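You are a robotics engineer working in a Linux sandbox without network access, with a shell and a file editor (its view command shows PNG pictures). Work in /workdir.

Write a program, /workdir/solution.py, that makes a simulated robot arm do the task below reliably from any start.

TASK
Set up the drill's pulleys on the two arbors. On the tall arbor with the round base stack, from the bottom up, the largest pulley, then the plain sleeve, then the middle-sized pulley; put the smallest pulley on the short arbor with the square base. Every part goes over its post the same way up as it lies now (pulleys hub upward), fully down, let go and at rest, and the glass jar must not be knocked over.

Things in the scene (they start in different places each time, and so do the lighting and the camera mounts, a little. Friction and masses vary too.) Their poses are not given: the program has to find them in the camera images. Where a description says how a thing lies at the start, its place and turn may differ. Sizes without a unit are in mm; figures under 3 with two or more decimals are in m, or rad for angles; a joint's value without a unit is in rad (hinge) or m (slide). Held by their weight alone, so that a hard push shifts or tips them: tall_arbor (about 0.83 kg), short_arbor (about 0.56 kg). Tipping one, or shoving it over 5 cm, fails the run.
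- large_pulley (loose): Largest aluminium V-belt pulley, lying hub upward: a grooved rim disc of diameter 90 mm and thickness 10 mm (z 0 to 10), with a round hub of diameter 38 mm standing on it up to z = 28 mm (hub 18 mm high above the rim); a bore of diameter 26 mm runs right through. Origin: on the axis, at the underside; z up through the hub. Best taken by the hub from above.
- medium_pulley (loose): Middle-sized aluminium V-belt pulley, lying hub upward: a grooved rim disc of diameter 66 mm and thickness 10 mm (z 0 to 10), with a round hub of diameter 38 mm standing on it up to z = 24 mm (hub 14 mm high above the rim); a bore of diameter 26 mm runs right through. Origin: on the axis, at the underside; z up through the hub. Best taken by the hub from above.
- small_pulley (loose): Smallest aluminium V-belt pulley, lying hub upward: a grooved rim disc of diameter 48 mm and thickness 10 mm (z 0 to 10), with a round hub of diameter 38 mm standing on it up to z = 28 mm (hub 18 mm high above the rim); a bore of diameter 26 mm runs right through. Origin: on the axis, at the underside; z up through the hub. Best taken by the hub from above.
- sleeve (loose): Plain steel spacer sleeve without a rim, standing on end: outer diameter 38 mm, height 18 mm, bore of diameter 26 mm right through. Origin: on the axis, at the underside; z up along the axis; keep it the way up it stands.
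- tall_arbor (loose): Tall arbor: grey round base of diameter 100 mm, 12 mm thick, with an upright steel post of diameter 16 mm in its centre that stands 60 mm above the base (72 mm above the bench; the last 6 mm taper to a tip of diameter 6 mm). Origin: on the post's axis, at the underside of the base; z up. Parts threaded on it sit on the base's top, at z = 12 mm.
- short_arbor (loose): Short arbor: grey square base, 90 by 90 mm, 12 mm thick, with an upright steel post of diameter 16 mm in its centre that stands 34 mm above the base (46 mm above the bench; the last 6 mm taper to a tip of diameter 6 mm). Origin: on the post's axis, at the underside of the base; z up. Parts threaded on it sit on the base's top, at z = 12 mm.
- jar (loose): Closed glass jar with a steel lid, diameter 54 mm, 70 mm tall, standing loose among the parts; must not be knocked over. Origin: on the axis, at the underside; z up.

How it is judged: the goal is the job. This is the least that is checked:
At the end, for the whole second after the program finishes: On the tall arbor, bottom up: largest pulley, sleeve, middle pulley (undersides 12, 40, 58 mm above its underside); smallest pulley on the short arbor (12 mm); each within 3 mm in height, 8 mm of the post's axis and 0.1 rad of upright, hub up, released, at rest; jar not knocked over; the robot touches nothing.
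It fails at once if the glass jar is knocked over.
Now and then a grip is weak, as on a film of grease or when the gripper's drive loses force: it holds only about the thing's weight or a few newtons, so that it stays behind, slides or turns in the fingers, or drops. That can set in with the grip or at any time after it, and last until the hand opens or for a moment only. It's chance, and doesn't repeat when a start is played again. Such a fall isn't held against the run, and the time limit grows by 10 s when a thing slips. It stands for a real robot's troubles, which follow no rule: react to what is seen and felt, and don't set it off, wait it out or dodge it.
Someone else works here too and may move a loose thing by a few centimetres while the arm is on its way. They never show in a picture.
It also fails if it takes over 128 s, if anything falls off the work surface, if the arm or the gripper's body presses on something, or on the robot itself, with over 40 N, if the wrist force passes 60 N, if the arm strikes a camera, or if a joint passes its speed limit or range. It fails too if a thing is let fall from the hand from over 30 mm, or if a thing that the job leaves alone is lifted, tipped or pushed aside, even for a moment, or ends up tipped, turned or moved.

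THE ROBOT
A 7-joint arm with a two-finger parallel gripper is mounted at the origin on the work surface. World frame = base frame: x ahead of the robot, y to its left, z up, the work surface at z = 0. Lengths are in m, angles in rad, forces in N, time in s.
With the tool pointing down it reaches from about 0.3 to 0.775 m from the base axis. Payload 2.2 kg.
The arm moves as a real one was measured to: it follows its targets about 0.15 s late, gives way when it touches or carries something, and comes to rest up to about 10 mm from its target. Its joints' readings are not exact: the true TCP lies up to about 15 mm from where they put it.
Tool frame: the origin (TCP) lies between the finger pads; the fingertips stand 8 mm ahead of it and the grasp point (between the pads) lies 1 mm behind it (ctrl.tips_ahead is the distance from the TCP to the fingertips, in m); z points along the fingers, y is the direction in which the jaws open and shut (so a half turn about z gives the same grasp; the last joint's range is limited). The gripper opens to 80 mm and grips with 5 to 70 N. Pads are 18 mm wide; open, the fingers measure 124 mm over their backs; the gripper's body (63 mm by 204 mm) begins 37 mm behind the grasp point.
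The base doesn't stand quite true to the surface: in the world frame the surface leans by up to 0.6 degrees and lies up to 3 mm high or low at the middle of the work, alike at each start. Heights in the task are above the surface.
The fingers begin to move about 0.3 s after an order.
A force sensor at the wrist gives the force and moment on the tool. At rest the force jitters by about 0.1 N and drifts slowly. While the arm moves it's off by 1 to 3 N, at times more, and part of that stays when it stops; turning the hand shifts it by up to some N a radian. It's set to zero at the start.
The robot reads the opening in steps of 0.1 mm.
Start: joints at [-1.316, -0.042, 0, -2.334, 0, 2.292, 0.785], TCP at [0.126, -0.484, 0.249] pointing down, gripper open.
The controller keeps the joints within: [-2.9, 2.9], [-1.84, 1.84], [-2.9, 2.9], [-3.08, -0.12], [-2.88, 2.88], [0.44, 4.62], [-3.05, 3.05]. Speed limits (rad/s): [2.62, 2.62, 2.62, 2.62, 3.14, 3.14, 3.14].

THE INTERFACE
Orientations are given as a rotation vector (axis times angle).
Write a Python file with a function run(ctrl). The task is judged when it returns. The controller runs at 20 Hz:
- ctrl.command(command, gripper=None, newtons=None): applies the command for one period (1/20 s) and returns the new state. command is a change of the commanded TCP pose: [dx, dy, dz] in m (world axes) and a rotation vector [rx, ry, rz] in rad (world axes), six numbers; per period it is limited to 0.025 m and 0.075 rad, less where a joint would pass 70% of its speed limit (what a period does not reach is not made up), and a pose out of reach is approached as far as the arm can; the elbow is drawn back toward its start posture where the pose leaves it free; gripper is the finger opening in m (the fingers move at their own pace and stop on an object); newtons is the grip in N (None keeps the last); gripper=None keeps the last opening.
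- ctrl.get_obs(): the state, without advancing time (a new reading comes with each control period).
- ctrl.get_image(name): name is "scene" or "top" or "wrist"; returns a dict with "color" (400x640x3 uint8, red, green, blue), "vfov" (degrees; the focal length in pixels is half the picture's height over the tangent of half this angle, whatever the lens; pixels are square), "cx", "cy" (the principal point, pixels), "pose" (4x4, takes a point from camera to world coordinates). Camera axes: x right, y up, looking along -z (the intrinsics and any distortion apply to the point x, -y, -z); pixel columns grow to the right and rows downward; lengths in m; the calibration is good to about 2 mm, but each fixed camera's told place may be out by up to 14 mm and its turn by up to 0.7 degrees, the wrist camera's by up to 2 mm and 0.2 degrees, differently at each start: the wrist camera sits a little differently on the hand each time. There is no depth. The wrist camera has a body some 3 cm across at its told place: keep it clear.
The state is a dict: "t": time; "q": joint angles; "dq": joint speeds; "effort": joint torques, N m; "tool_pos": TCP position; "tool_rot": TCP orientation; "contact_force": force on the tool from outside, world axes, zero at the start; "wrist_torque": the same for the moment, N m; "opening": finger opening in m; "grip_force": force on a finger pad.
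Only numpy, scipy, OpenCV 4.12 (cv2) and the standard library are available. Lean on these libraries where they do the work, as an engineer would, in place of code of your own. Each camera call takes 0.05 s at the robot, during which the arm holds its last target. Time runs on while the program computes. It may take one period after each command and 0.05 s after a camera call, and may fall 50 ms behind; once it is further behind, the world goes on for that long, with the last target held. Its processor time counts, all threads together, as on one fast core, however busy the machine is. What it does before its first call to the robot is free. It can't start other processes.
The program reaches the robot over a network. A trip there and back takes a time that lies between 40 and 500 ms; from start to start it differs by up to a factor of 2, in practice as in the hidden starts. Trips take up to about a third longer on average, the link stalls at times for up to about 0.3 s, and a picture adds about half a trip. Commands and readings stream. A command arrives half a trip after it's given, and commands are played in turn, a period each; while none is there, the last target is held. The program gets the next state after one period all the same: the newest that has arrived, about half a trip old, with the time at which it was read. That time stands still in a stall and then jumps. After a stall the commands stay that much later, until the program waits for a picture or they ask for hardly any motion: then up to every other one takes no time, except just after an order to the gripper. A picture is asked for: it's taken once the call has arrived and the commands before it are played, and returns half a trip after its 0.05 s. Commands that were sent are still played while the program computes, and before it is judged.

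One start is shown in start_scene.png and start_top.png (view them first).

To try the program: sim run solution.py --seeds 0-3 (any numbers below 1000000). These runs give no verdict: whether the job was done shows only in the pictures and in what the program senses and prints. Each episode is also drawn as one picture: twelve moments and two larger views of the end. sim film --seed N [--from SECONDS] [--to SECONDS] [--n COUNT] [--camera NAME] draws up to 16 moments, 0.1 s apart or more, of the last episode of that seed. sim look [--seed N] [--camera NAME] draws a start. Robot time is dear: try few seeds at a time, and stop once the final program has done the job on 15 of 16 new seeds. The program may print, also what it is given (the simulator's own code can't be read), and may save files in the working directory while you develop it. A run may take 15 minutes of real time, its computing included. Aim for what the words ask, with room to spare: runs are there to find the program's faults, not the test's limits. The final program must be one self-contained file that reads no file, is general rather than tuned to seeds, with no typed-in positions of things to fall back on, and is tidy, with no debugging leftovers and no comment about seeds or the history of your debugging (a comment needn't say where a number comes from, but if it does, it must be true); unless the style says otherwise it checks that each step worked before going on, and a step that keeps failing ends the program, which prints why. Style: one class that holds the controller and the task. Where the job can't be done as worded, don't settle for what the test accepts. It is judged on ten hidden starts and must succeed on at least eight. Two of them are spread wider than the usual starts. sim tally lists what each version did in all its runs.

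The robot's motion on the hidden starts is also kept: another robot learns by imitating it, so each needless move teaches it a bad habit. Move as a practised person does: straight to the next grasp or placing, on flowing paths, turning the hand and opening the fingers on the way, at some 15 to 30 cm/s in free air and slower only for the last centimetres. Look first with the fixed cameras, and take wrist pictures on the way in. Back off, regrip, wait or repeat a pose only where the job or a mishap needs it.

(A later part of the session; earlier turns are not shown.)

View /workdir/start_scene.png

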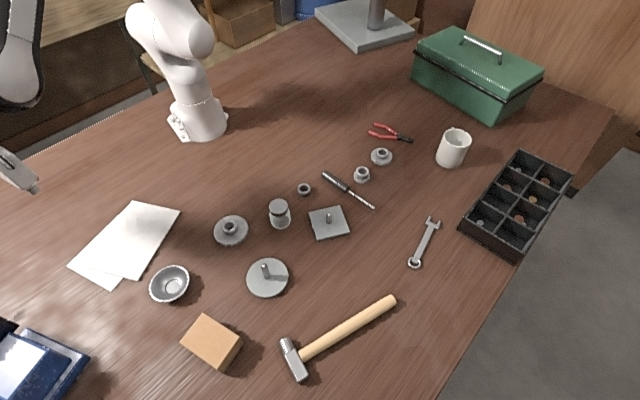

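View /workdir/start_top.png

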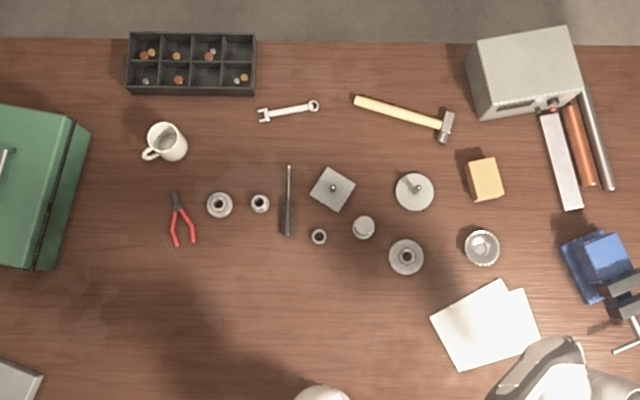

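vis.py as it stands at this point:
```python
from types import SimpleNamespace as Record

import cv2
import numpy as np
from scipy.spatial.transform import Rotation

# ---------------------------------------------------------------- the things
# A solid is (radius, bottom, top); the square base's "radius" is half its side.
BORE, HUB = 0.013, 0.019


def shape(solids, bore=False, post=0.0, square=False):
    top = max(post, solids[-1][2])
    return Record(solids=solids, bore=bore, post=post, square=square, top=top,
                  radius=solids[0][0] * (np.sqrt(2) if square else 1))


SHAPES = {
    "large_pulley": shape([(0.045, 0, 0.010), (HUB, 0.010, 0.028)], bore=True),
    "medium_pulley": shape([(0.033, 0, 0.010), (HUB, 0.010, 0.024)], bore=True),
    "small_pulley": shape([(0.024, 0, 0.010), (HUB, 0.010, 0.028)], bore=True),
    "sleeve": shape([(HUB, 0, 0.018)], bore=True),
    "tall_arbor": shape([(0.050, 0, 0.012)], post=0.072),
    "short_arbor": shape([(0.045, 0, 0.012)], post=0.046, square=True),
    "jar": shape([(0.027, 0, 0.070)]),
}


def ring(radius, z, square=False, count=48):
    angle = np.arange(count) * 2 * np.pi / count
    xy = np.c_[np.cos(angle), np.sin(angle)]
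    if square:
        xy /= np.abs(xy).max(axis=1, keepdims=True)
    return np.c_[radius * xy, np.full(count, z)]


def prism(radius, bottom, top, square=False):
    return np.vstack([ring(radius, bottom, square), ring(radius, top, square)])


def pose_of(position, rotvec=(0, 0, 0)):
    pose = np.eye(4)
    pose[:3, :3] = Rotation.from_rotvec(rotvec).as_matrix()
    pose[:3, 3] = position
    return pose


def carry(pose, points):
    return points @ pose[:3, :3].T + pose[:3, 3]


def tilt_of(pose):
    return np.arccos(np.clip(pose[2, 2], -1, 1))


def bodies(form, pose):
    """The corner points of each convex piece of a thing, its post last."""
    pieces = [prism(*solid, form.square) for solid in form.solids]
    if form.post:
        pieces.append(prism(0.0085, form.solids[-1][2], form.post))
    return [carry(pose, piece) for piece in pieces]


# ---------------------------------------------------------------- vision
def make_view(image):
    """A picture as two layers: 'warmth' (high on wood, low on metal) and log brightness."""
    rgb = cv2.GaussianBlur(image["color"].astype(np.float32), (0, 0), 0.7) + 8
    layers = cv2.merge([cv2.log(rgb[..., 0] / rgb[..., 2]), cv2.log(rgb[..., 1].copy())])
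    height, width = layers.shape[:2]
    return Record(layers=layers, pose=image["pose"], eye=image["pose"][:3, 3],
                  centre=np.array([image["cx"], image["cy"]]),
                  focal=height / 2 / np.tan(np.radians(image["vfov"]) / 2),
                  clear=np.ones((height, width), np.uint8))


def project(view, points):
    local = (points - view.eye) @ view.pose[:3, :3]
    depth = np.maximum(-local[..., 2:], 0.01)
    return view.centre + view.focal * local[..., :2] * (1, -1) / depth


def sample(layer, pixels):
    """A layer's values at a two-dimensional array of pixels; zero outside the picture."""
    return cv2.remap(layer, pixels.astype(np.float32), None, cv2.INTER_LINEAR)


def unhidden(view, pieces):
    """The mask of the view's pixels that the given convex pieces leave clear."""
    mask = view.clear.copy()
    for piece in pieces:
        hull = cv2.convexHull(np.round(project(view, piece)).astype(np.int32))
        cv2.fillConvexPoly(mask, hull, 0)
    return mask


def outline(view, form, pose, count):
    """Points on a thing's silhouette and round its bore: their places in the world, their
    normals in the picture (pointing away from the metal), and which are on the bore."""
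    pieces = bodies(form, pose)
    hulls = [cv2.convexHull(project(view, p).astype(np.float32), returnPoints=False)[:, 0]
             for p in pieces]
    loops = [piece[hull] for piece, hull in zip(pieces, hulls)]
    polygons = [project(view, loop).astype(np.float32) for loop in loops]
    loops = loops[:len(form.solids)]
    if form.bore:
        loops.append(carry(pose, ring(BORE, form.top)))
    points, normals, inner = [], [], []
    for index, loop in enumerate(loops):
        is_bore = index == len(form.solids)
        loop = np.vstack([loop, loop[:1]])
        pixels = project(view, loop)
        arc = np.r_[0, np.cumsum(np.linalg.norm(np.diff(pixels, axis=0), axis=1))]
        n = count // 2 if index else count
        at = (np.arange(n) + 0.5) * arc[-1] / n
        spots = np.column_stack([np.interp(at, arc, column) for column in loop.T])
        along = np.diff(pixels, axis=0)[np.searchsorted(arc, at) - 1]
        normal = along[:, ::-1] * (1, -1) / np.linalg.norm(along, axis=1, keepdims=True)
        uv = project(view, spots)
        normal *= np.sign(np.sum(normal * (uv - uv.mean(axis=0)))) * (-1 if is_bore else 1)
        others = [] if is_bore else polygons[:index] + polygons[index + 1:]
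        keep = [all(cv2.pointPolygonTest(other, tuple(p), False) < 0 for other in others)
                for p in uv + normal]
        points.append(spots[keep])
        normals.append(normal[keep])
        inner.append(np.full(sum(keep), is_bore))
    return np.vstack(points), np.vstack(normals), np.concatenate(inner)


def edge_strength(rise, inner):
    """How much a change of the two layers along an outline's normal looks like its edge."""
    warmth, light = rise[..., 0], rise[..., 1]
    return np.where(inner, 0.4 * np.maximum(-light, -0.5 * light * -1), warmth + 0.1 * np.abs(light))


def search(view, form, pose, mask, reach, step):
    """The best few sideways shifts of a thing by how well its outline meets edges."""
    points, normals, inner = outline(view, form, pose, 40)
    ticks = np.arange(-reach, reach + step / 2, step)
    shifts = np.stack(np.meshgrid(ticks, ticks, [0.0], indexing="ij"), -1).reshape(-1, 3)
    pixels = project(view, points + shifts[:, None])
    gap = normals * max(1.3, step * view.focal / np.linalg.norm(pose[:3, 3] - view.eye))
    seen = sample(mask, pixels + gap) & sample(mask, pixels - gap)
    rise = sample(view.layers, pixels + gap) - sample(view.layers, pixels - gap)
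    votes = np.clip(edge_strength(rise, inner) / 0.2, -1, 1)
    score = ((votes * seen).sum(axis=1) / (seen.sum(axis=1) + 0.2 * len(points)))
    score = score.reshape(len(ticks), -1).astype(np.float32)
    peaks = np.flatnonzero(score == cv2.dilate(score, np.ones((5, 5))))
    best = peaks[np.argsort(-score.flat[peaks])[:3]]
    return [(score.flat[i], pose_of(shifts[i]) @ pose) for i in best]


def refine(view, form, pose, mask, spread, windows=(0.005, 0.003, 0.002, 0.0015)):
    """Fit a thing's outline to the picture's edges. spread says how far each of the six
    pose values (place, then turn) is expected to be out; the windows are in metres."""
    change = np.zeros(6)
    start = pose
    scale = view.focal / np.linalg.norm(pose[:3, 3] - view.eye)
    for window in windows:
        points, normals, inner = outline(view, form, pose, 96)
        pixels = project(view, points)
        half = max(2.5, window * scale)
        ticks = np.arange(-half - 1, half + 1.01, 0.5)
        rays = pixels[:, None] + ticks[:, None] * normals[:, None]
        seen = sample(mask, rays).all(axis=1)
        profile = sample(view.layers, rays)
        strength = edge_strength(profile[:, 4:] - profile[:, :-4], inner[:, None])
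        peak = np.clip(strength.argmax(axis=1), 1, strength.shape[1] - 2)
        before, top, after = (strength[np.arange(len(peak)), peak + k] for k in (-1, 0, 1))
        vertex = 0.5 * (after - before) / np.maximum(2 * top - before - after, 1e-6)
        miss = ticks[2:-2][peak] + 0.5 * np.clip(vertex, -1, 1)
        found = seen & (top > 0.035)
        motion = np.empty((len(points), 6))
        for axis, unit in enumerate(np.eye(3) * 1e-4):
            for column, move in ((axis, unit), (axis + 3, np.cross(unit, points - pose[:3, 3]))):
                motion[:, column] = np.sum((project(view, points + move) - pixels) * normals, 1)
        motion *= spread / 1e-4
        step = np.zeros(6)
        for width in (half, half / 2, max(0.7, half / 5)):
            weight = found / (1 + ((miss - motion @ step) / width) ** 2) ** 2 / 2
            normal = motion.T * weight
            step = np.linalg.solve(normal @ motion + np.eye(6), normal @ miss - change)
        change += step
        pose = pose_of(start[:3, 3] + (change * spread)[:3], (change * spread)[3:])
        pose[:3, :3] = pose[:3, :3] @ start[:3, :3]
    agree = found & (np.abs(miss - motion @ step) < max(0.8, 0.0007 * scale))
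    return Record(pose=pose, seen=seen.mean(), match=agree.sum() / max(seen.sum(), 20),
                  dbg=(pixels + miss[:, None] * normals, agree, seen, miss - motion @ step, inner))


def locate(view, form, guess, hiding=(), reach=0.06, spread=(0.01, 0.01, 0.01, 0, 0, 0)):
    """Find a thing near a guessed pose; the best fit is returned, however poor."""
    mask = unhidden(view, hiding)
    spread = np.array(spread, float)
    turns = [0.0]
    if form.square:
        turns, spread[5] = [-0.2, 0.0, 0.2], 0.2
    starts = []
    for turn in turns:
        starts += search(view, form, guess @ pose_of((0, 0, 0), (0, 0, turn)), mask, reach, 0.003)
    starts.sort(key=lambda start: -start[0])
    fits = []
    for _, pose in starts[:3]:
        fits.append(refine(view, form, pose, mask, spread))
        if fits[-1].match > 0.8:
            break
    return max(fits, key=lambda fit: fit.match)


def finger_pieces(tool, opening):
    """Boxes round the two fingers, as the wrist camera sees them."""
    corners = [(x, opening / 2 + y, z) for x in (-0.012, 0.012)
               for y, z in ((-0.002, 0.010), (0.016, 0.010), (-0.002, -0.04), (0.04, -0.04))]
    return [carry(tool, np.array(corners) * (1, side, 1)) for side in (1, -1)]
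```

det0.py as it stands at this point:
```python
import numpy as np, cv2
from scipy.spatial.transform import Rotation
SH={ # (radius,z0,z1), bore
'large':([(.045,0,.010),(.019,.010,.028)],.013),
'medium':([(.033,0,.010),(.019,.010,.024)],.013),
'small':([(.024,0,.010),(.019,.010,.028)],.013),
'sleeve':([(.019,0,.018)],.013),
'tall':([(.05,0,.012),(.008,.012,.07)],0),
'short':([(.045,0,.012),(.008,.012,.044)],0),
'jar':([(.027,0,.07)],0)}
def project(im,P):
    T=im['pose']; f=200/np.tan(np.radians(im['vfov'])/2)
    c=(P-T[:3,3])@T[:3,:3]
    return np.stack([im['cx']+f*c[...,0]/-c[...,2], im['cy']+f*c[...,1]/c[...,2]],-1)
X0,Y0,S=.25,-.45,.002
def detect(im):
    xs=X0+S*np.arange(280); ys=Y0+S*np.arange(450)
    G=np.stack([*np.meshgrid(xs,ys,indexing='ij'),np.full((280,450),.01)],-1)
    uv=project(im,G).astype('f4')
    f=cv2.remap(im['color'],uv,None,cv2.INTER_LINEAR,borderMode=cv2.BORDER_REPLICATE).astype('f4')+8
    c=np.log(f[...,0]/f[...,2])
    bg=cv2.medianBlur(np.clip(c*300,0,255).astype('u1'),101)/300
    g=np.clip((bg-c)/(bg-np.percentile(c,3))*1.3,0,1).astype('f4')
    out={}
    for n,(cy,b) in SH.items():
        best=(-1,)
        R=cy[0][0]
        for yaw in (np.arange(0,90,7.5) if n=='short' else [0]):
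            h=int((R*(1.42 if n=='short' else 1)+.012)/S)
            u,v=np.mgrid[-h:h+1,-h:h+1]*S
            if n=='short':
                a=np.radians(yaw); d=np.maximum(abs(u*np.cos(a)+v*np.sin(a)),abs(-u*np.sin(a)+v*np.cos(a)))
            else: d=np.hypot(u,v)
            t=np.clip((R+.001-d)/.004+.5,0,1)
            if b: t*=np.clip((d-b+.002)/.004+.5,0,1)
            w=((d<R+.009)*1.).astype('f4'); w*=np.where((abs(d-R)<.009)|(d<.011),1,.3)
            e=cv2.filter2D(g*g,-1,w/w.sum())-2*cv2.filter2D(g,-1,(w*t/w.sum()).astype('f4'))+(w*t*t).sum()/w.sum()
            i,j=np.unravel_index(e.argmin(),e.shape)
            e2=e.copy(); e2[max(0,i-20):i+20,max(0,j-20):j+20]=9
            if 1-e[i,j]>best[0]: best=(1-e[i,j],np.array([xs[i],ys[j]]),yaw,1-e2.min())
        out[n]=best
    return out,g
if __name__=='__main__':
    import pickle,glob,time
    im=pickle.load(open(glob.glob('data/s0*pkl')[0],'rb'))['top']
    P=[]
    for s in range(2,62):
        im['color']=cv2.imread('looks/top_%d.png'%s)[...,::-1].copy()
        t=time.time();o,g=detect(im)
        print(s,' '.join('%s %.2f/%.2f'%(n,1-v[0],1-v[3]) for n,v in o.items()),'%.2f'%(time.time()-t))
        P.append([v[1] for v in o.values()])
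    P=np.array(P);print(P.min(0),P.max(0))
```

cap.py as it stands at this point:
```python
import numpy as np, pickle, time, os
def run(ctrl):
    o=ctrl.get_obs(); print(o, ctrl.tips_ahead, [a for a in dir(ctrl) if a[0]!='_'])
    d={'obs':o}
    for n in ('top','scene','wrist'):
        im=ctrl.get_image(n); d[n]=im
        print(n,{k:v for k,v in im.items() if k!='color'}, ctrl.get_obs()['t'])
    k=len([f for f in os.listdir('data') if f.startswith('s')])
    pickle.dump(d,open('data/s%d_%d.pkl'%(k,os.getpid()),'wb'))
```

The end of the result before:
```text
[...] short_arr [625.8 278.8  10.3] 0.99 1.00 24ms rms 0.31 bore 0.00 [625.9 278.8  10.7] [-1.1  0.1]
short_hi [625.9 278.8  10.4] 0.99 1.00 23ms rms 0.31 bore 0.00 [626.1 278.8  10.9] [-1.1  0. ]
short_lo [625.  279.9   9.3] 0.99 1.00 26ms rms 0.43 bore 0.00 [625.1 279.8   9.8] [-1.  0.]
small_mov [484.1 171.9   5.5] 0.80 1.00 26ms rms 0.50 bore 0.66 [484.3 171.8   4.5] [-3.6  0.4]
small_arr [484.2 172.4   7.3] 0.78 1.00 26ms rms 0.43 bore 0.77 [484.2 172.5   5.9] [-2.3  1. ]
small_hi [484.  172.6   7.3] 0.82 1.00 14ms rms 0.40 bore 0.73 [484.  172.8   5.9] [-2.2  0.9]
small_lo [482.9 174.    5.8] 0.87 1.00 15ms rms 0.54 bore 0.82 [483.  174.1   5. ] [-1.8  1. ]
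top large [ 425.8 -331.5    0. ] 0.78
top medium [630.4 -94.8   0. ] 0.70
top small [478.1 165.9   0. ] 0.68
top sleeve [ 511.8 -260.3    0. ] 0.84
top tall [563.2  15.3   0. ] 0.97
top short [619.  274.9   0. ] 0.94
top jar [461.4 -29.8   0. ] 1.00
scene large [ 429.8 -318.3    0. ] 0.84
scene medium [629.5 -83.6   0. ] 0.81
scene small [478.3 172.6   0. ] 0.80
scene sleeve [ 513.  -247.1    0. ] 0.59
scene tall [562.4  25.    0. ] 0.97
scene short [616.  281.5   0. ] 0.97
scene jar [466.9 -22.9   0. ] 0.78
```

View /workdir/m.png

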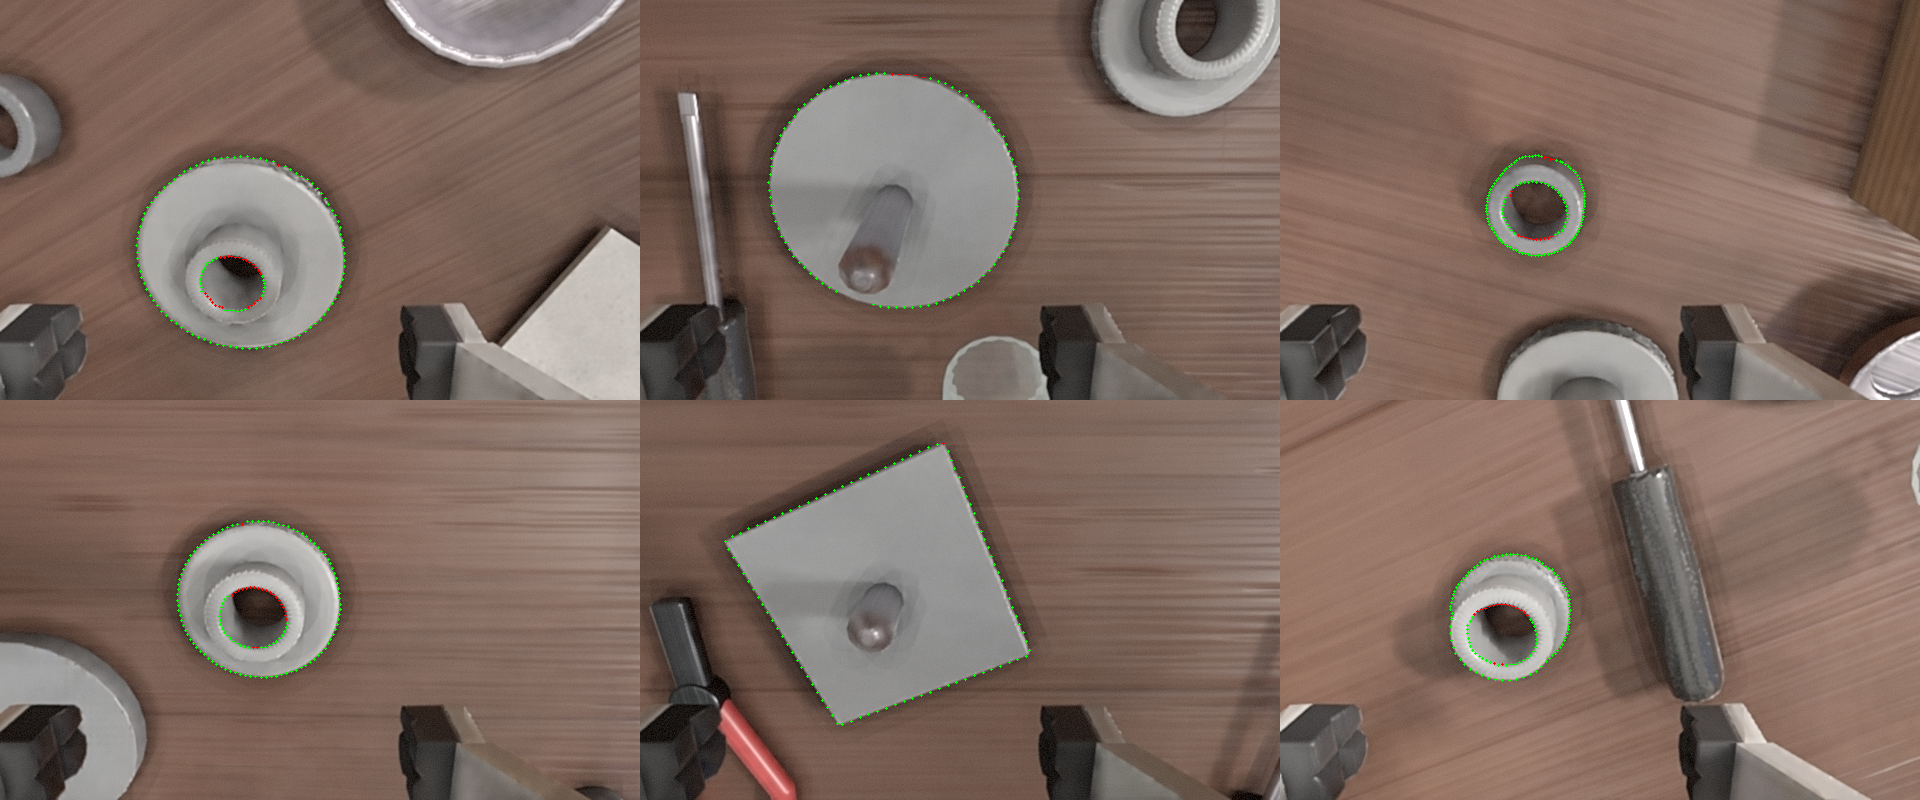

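```bash
cd /workdir; python3 - <<'E'
s=open('vis.py').read()
s=s.replace('''and log brightness."""''','''and brightness."""''')
s=s.replace('cv2.log(rgb[..., 1].copy())])','rgb[..., 1] / rgb[..., 1].mean()])')
s=s.replace("0.4 * np.maximum(-light, -0.5 * light * -1), warmth + 0.1 * np.abs(light))","-0.5 * light, warmth + 0.1 * np.abs(light))")
s+='''

def bench_map(view):
    """The overhead picture laid out on the bench: each cell's place, how much it looks like
    grey metal (0 to 1), and whether anything at all covers the wood there."""
    xs, ys = (np.arange(low, high, CELL) for low, high in WORK_AREA)
    places = np.stack(np.meshgrid(xs, ys, [0.01], indexing="ij"), -1)[:, :, 0]
    layers = sample(view.layers, project(view, places))
    wood = np.dstack([cv2.medianBlur(np.clip(layers[..., i] * gain, 0, 255).astype(np.uint8), 81)
                      / gain for i, gain in enumerate((250, 100))])
    contrast = np.maximum(wood[..., 0] - np.percentile(layers[..., 0], 3), 0.05)
    cooler = (wood[..., 0] - layers[..., 0]) / contrast
    covered = (cooler > 0.35) | (cooler < -0.6) | (layers[..., 1] > 1.35 * wood[..., 1])
    return Record(places=places, grey=np.clip(1.3 * cooler, 0, 1).astype(np.float32),
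                  covered=covered)


def candidates(bench, form, count=3):
    """The poses at which a thing's footprint best matches the grey patches on the bench."""
    radius = form.solids[0][0]
    half = int((form.radius + 0.012) / CELL)
    u, v = np.mgrid[-half:half + 1, -half:half + 1] * CELL
    turns = np.arange(0, np.pi / 2, np.pi / 14) if form.square else [0.0]
    errors = []
    for turn in turns:
        a, b = u * np.cos(turn) + v * np.sin(turn), v * np.cos(turn) - u * np.sin(turn)
        out = np.maximum(abs(a), abs(b)) if form.square else np.hypot(a, b)
        template = np.clip((radius - out) / 0.004 + 0.75, 0, 1)
        if form.bore:
            template *= np.clip((out - BORE) / 0.004 + 1, 0, 1)
        weight = (out < radius + 0.009) * np.where((out > radius - 0.009) | (out < BORE), 1, 0.3)
        weight /= weight.sum()
        errors.append(cv2.filter2D(bench.grey ** 2, -1, weight) + np.sum(weight * template ** 2)
                      - 2 * cv2.filter2D(bench.grey, -1, weight * template))
    error, best_turn = np.min(errors, axis=0), np.argmin(errors, axis=0)
    lows = np.flatnonzero(error == cv2.erode(error, np.ones((19, 19))))
    lows = lows[np.argsort(error.flat[lows])[:count]]
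    return [(error.flat[i], pose_of(bench.places.reshape(-1, 3)[i] * (1, 1, 0),
                                    (0, 0, turns[best_turn.flat[i]])))
            for i in lows if error.flat[i] < error.flat[lows[0]] + 0.07]


def survey(top, scene, bench, names):
    """Find the named things with the fixed cameras, no two in the same place."""
    options = []
    for name in names:
        form = SHAPES[name]
        for error, guess in candidates(bench, form):
            fit = locate(top, form, guess, reach=0.015, spread=ON_BENCH, tries=1)
            check = locate(scene, form, fit.pose, reach=0.045, spread=ON_BENCH, tries=1) if scene else Record(match=0)
            options.append((fit.match + 0.5 * check.match - 3 * error, name, fit))
    found = {}
    survey.options = options
    for _, name, fit in sorted(options, key=lambda option: -option[0]):
        taken = any(np.linalg.norm(fit.pose[:2, 3] - p[:2, 3]) < 0.04 for p in found.values())
        if name not in found and not taken and fit.match > 0.35:
            found[name] = fit.pose
    return found


def clutter_points(bench, found):
    """Rows of (x, y, height) for what covers the bench besides the things found. Heights
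    are not seen from above: nothing is taken to stand much taller than it is wide."""
    covered = cv2.morphologyEx(bench.covered.astype(np.uint8), cv2.MORPH_OPEN, np.ones((2, 2)))
    for name, pose in found.items():
        near = np.linalg.norm(bench.places[..., :2] - pose[:2, 3], axis=2)
        covered[near < SHAPES[name].radius + 0.005 + 0.2 * SHAPES[name].solids[-1][2]] = 0
    covered = ndimage.binary_fill_holes(covered)
    half_width = ndimage.distance_transform_edt(covered) * CELL
    heights = np.zeros(covered.shape)
    for radius in (0.0, 0.006, 0.010, 0.014, 0.020, 0.027):
        if (half_width > radius).any():
            spread = ndimage.distance_transform_edt(half_width <= radius) * CELL
            heights[spread <= 1.5 * radius] = 0.012 + 2 * radius if radius < 0.027 else CLUTTER_TOP
    points = np.dstack([bench.places[..., :2], heights])[::2, ::2]
    return points[covered[::2, ::2]]
'''
s=s.replace("spread=(0.01, 0.01, 0.01, 0, 0, 0)):","spread=UPRIGHT, tries=3):").replace("starts[:3]","starts[:tries]")
s=s.replace("from scipy.spatial","from scipy import ndimage\nfrom scipy.spatial")
s=s.replace('''# ---------------------------------------------------------------- vision
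''','''# ---------------------------------------------------------------- vision
WORK_AREA = ((0.2, 0.85), (-0.55, 0.55))    # x and y ranges searched by the overhead camera
CELL = 0.0025
CLUTTER_TOP = 0.10                          # height assumed for bulky unknown things

# How far a guessed pose may be out: x, y, z and the turns about them.
ON_BENCH = (0.01, 0.01, 0, 0, 0, 0)
UPRIGHT = (0.01, 0.01, 0.01, 0, 0, 0)
ANY_LEAN = (0.01, 0.01, 0.01, 0.2, 0.2, 0)


''')
open('vis.py','w').write(s)
E
cat > t2.py <<'E'
from vis import *
import pickle,glob,time
im=pickle.load(open(glob.glob('data/s0*pkl')[0],'rb'))['top'];O=[];mg={n:[] for n in SHAPES}
for s in range(2,62):
    im['color']=cv2.imread('looks/top_%d.png'%s)[...,::-1].copy()
    t=time.time();v=make_view(im);b=bench_map(v);F=survey(v,None,b,SHAPES);t1=time.time()-t;C=clutter_points(b,F);t=time.time()-t
    for n in SHAPES:
        o=sorted([x[0] for x in survey.options if x[1]==n])[::-1]+[-1]; mg[n].append((round(o[0]-o[1],2),round(o[0],2),s))
    I=im['color'][...,::-1].copy()
    for u,h in zip(project(v,C*(1,1,0)),C[:,2]): cv2.circle(I,tuple(u.astype(int)),0,(255,0,0) if h>.09 else (0,255,255) if h>.035 else (0,255,0))
    for n,p in F.items(): cv2.putText(I,n[:2],tuple(project(v,p[:3,3]).astype(int)+(8,-8)),0,.5,(0,0,255),2)
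    O.append(I[70:320,120:520])
print(t1,t,len(C))
for n in mg: print(n,[tuple(map(float,x)) for x in sorted(mg[n])[:4]],min(x[1] for x in mg[n]))
for k in (0,1): cv2.imwrite('m%d.png'%k,np.vstack([np.hstack(O[30*k+i:30*k+i+5]) for i in range(0,30,5)]))
E
python3 t2.py; python3 t1.py | grep -E "_lo|_hi|top|scene"
```

View /workdir/m1.png

```text
0.1862936019897461 0.22335529327392578 2747
large_pulley [(0.02, 0.31, 36.0), (0.17, 0.25, 50.0), (0.22, 0.7, 25.0), (0.23, 0.58, 31.0)] 0.25
medium_pulley [(0.57, 0.61, 16.0), (0.58, 0.69, 50.0), (1.6, 0.6, 31.0), (1.6, 0.6, 37.0)] 0.6
small_pulley [(0.22, 0.43, 49.0), (0.28, 0.59, 57.0), (0.29, 0.5, 46.0), (0.32, 0.53, 34.0)] 0.43
sleeve [(0.75, 0.44, 24.0), (1.57, 0.57, 7.0), (1.58, 0.58, 48.0), (1.6, 0.6, 22.0)] 0.44
tall_arbor [(0.02, 0.32, 50.0), (0.06, 0.38, 35.0), (0.29, 0.76, 22.0), (0.3, 0.57, 33.0)] 0.32
short_arbor [(0.23, 0.22, 50.0), (0.37, 0.41, 35.0), (0.41, 0.46, 22.0), (0.43, 0.4, 20.0)] 0.22
jar [(0.4, 0.44, 10.0), (0.41, 0.47, 59.0), (0.43, 0.53, 31.0), (0.5, 0.51, 60.0)] 0.44
large_hi [ 412.7 -306.9    3.2] 0.88 1.00 15ms rms 0.42 bore 0.69 [ 412.8 -307.1    3.8] [-0.5  0.9]
large_lo [ 413.1 -305.5    2.4] 0.90 1.00 17ms rms 0.54 bore 0.85 [ 413.2 -305.6    2.8] [-0.3  0.7]
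tall_hi [567.9  19.1   5.6] 0.94 1.00 11ms rms 0.35 bore 0.00 [567.9  19.1   5.9] [-0.7  0.2]
tall_lo [567.4  20.4   4.8] 0.95 1.00 10ms rms 0.44 bore 0.00 [567.4  20.5   5.1] [-0.9  0.3]
sleeve_hi [ 512.6 -256.3    3.6] 0.92 1.00 13ms rms 0.38 bore 0.44 [ 512.7 -256.5    3.5] [-0.3  0.6]
sleeve_lo [ 512.9 -255.3    3.2] 0.91 1.00 12ms rms 0.50 bore 0.35 [ 513.  -255.3    3.2] [-0.3  0.3]
medium_hi [633.8 -91.5   7.6] 0.90 1.00 16ms rms 0.40 bore 0.71 [633.9 -91.6   8. ] [-1.3  0.6]
medium_lo [633.4 -90.3   6.1] 0.98 1.00 17ms rms 0.53 bore 0.88 [633.5 -90.4   6.6] [-1.   0.5]
short_hi [625.9 278.8  10.3] 0.99 1.00 23ms rms 0.30 bore 0.00 [626.1 278.8  10.8] [-1.1 -0. ]
short_lo [625.  279.9   9.3] 0.99 1.00 25ms rms 0.43 bore 0.00 [625.1 279.9   9.7] [-1.1 -0. ]
small_hi [483.9 172.6   7.2] 0.90 1.00 16ms rms 0.41 bore 0.64 [484.  172.8   6.2] [-1.7  0.3]
small_lo [482.8 174.    5.7] 0.94 1.00 18ms rms 0.54 bore 0.72 [483.  174.1   5.1] [-1.5  0.6]
top large [ 425.9 -331.3    0. ] 0.90
top medium [630.3 -94.6   0. ] 0.87
top small [478.  165.8   0. ] 0.82
top sleeve [ 511.7 -260.2    0. ] 0.90
top tall [563.2  15.4   0. ] 0.99
top short [619.  274.8   0. ] 0.96
top jar [461.3 -29.7   0. ] 1.00
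scene large [ 430.  -318.3    0. ] 0.85
scene medium [629.6 -83.7   0. ] 0.95
scene small [478.3 172.1   0. ] 0.83
scene sleeve [ 513.3 -247.2    0. ] 0.63
scene tall [562.4  25.    0. ] 0.95
scene short [615.9 281.5   0. ] 0.97
scene jar [466.9 -22.9   0. ] 0.76
```

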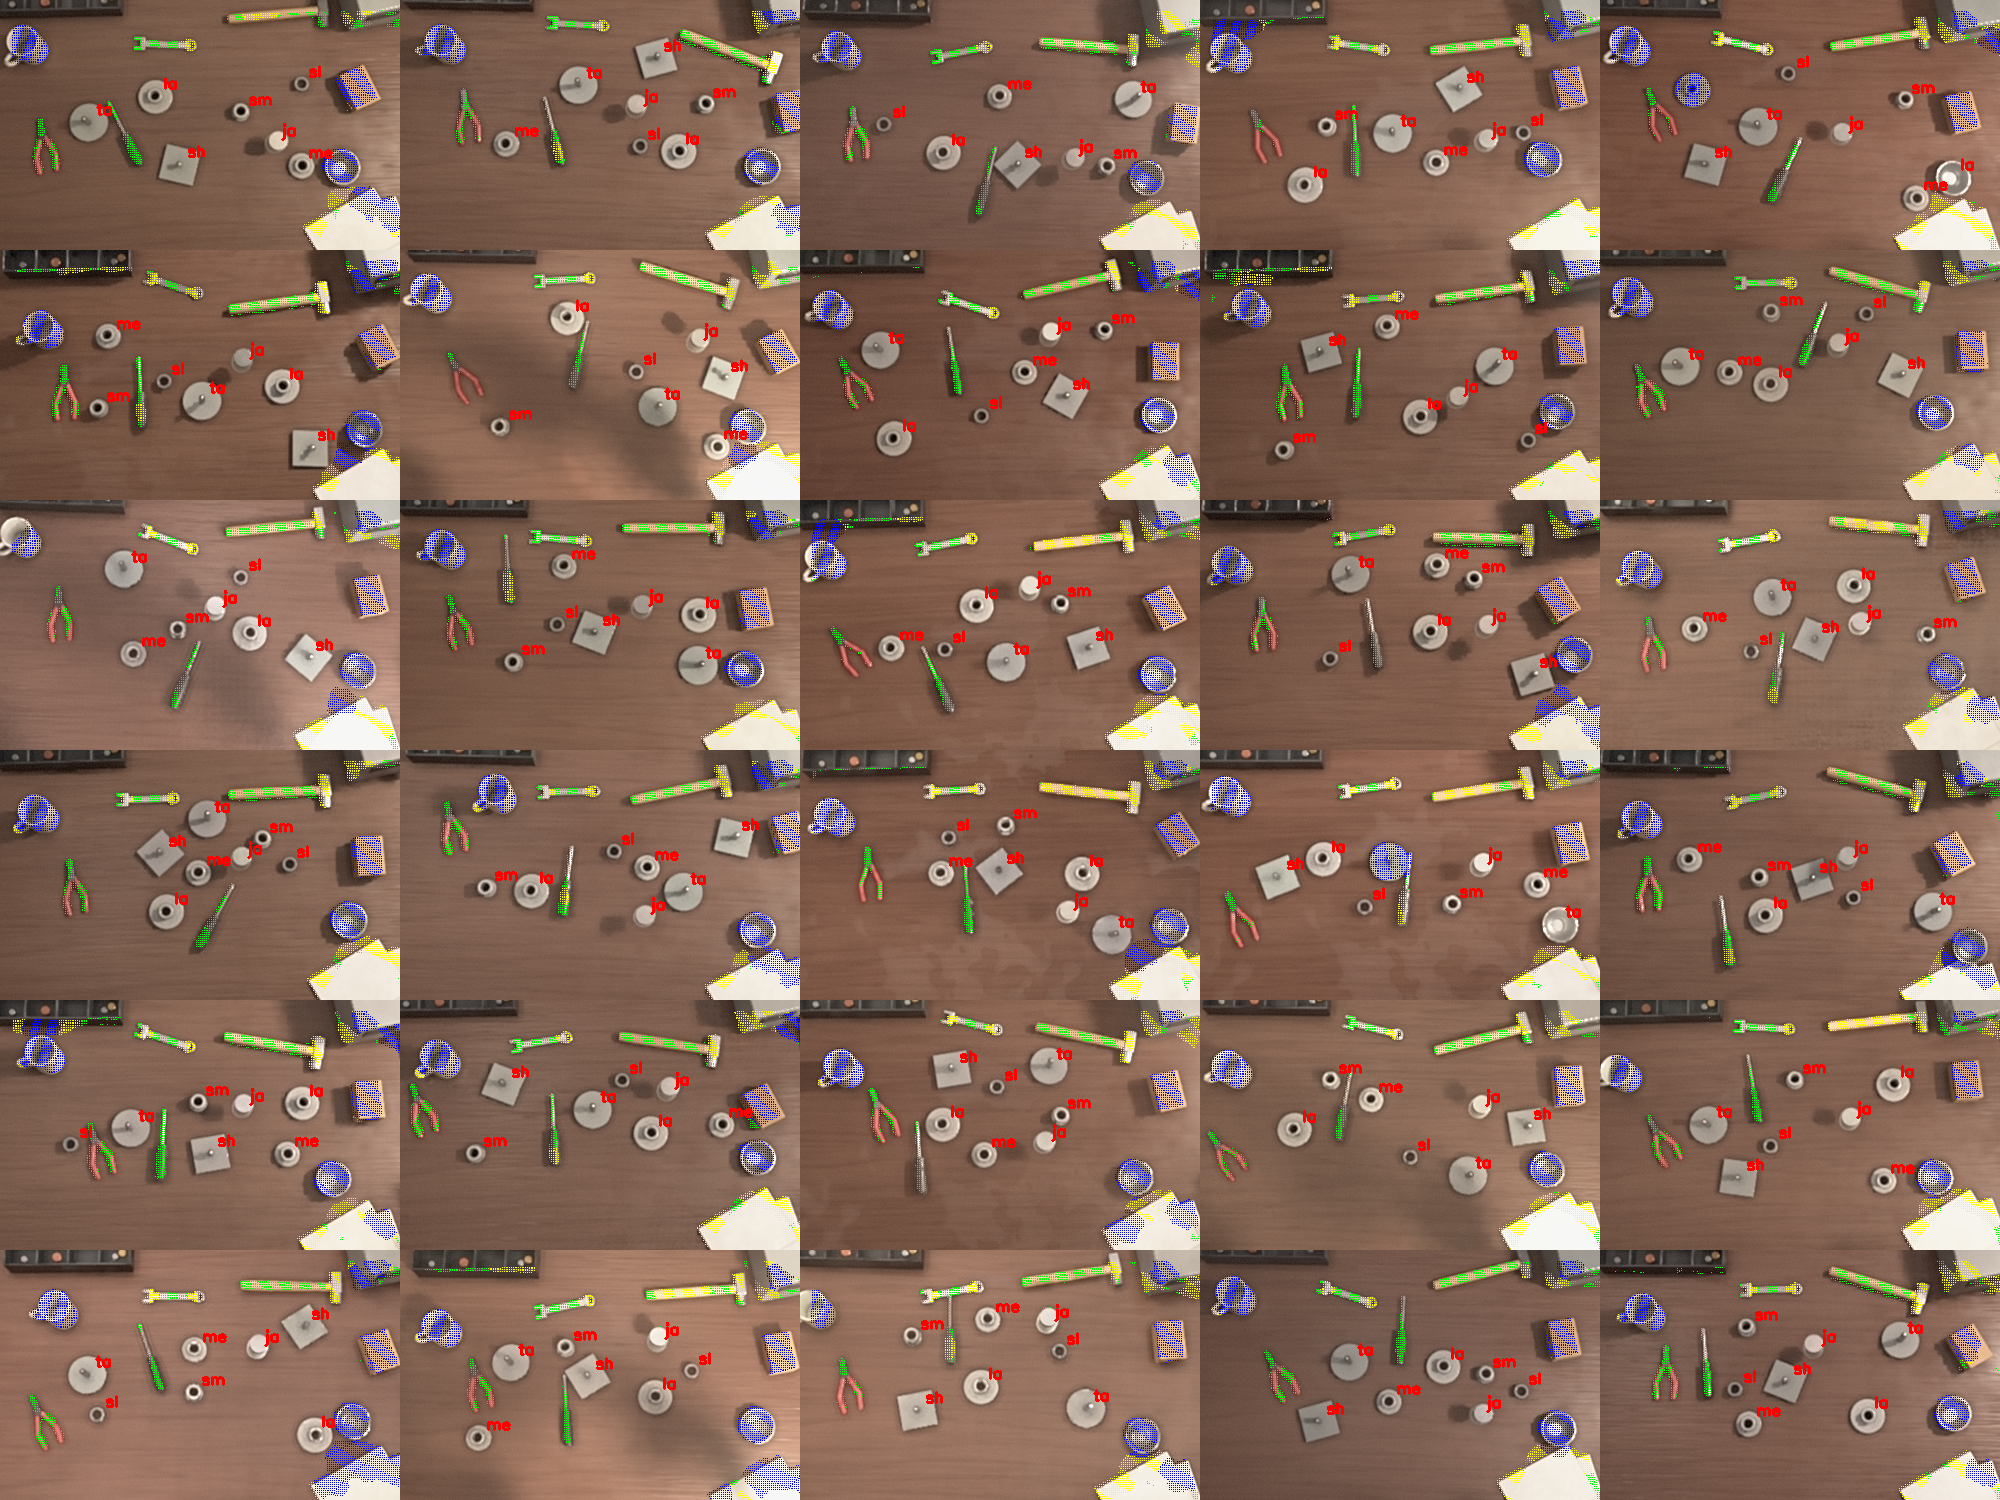

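```bash
cd /workdir; sed -i "s#data/s%d_%d.pkl'%(k,os.getpid())#data/c_%d.pkl'%os.getpid()#; /print(/d" cap.py; sim run cap.py --seeds 35-36; sim run cap.py --seeds 50
python3 - <<'E'
s=open('vis.py').read()
s=s.replace("np.uint8), 81)","np.uint8), 141)")
s=s.replace("(cooler < -0.6) |","(cooler * contrast < -0.15) |")
s=s.replace("    covered = ndimage.binary_fill_holes(covered)\n","    covered = cv2.morphologyEx(covered, cv2.MORPH_CLOSE, np.ones((3, 3))) > 0\n")
s=s.replace("ON_BENCH = (0.01, 0.01, 0, 0, 0, 0)","ON_BENCH = (0.01, 0.01, 0.003, 0, 0, 0)")
open('vis.py','w').write(s)
E
cat > t3.py <<'E'
from vis import *
import pickle,glob,time
for f in glob.glob('data/[sc]*pkl'):
    d=pickle.load(open(f,'rb'));t=time.time();v=make_view(d['top']);b=bench_map(v);F=survey(v,make_view(d['scene']),b,SHAPES)
    print(f,v.eye.round(3),'%.2f'%(time.time()-t),{n[:3]:[round(float(x[0]),2) for x in survey.options if x[1]==n] for n in SHAPES})
E
python3 t3.py; python3 t2.py
```

View /workdir/m0.png

```text
seed 35: stopped at 0.00 s: the program stopped with an error, or used up its computing time (0.0 s)
  peaks (forces smoothed over 0.04 s; joint_speed as a share of its limit): {'wrist_N': 0.0, 'joint_speed': 0.0}
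  printed:
    Traceback (most recent call last):
      File "/workdir/cap.py", line 3, in run
        d={'obs':o}
                 ^
    NameError: name 'o' is not defined. Did you mean: 'os'?
seed 36: stopped at 0.00 s: the program stopped with an error, or used up its computing time (0.0 s)
  peaks (forces smoothed over 0.04 s; joint_speed as a share of its limit): {'wrist_N': 0.0, 'joint_speed': 0.0}
  printed:
    Traceback (most recent call last):
      File "/workdir/cap.py", line 3, in run
        d={'obs':o}
                 ^
    NameError: name 'o' is not defined. Did you mean: 'os'?
2 run
seed 50: stopped at 0.00 s: the program stopped with an error, or used up its computing time (0.0 s)
  peaks (forces smoothed over 0.04 s; joint_speed as a share of its limit): {'wrist_N': 0.0, 'joint_speed': 0.0}
  printed:
    Traceback (most recent call last):
      File "/workdir/cap.py", line 3, in run
        d={'obs':o}
                 ^
    NameError: name 'o' is not defined. Did you mean: 'os'?
1 run
data/s1_1021.pkl [ 0.317 -0.013  1.398] 0.32 {'lar': [1.09, 0.47], 'med': [1.24], 'sma': [1.08, 0.44], 'sle': [0.95], 'tal': [1.3, 0.44], 'sho': [0.96], 'jar': [1.22, 0.27]}
data/s0_1022.pkl [2.890e-01 1.000e-03 1.412e+00] 0.30 {'lar': [1.28, 0.81], 'med': [1.21], 'sma': [1.14], 'sle': [1.04], 'tal': [1.41, 0.32], 'sho': [1.16, 0.02], 'jar': [0.06, 0.98, -0.04]}
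0.20613551139831543 0.24344611167907715 3510
large_pulley [(0.01, 0.32, 36.0), (0.13, 0.57, 31.0), (0.2, 0.7, 25.0), (0.21, 0.26, 50.0)] 0.26
medium_pulley [(0.56, 0.67, 50.0), (0.59, 0.62, 16.0), (0.6, 0.61, 49.0), (1.6, 0.6, 37.0)] 0.6
small_pulley [(0.24, 0.44, 49.0), (0.29, 0.5, 46.0), (0.29, 0.52, 34.0), (0.3, 0.61, 57.0)] 0.44
sleeve [(0.71, 0.45, 24.0), (1.54, 0.54, 49.0), (1.56, 0.56, 7.0), (1.59, 0.59, 48.0)] 0.45
tall_arbor [(0.03, 0.32, 50.0), (0.05, 0.39, 35.0), (0.27, 0.56, 33.0), (0.29, 0.53, 37.0)] 0.32
short_arbor [(0.2, 0.22, 50.0), (0.25, 0.26, 36.0), (0.38, 0.41, 43.0), (0.39, 0.44, 22.0)] 0.22
jar [(0.4, 0.45, 10.0), (0.41, 0.47, 59.0), (0.42, 0.53, 31.0), (0.5, 0.58, 50.0)] 0.45
```

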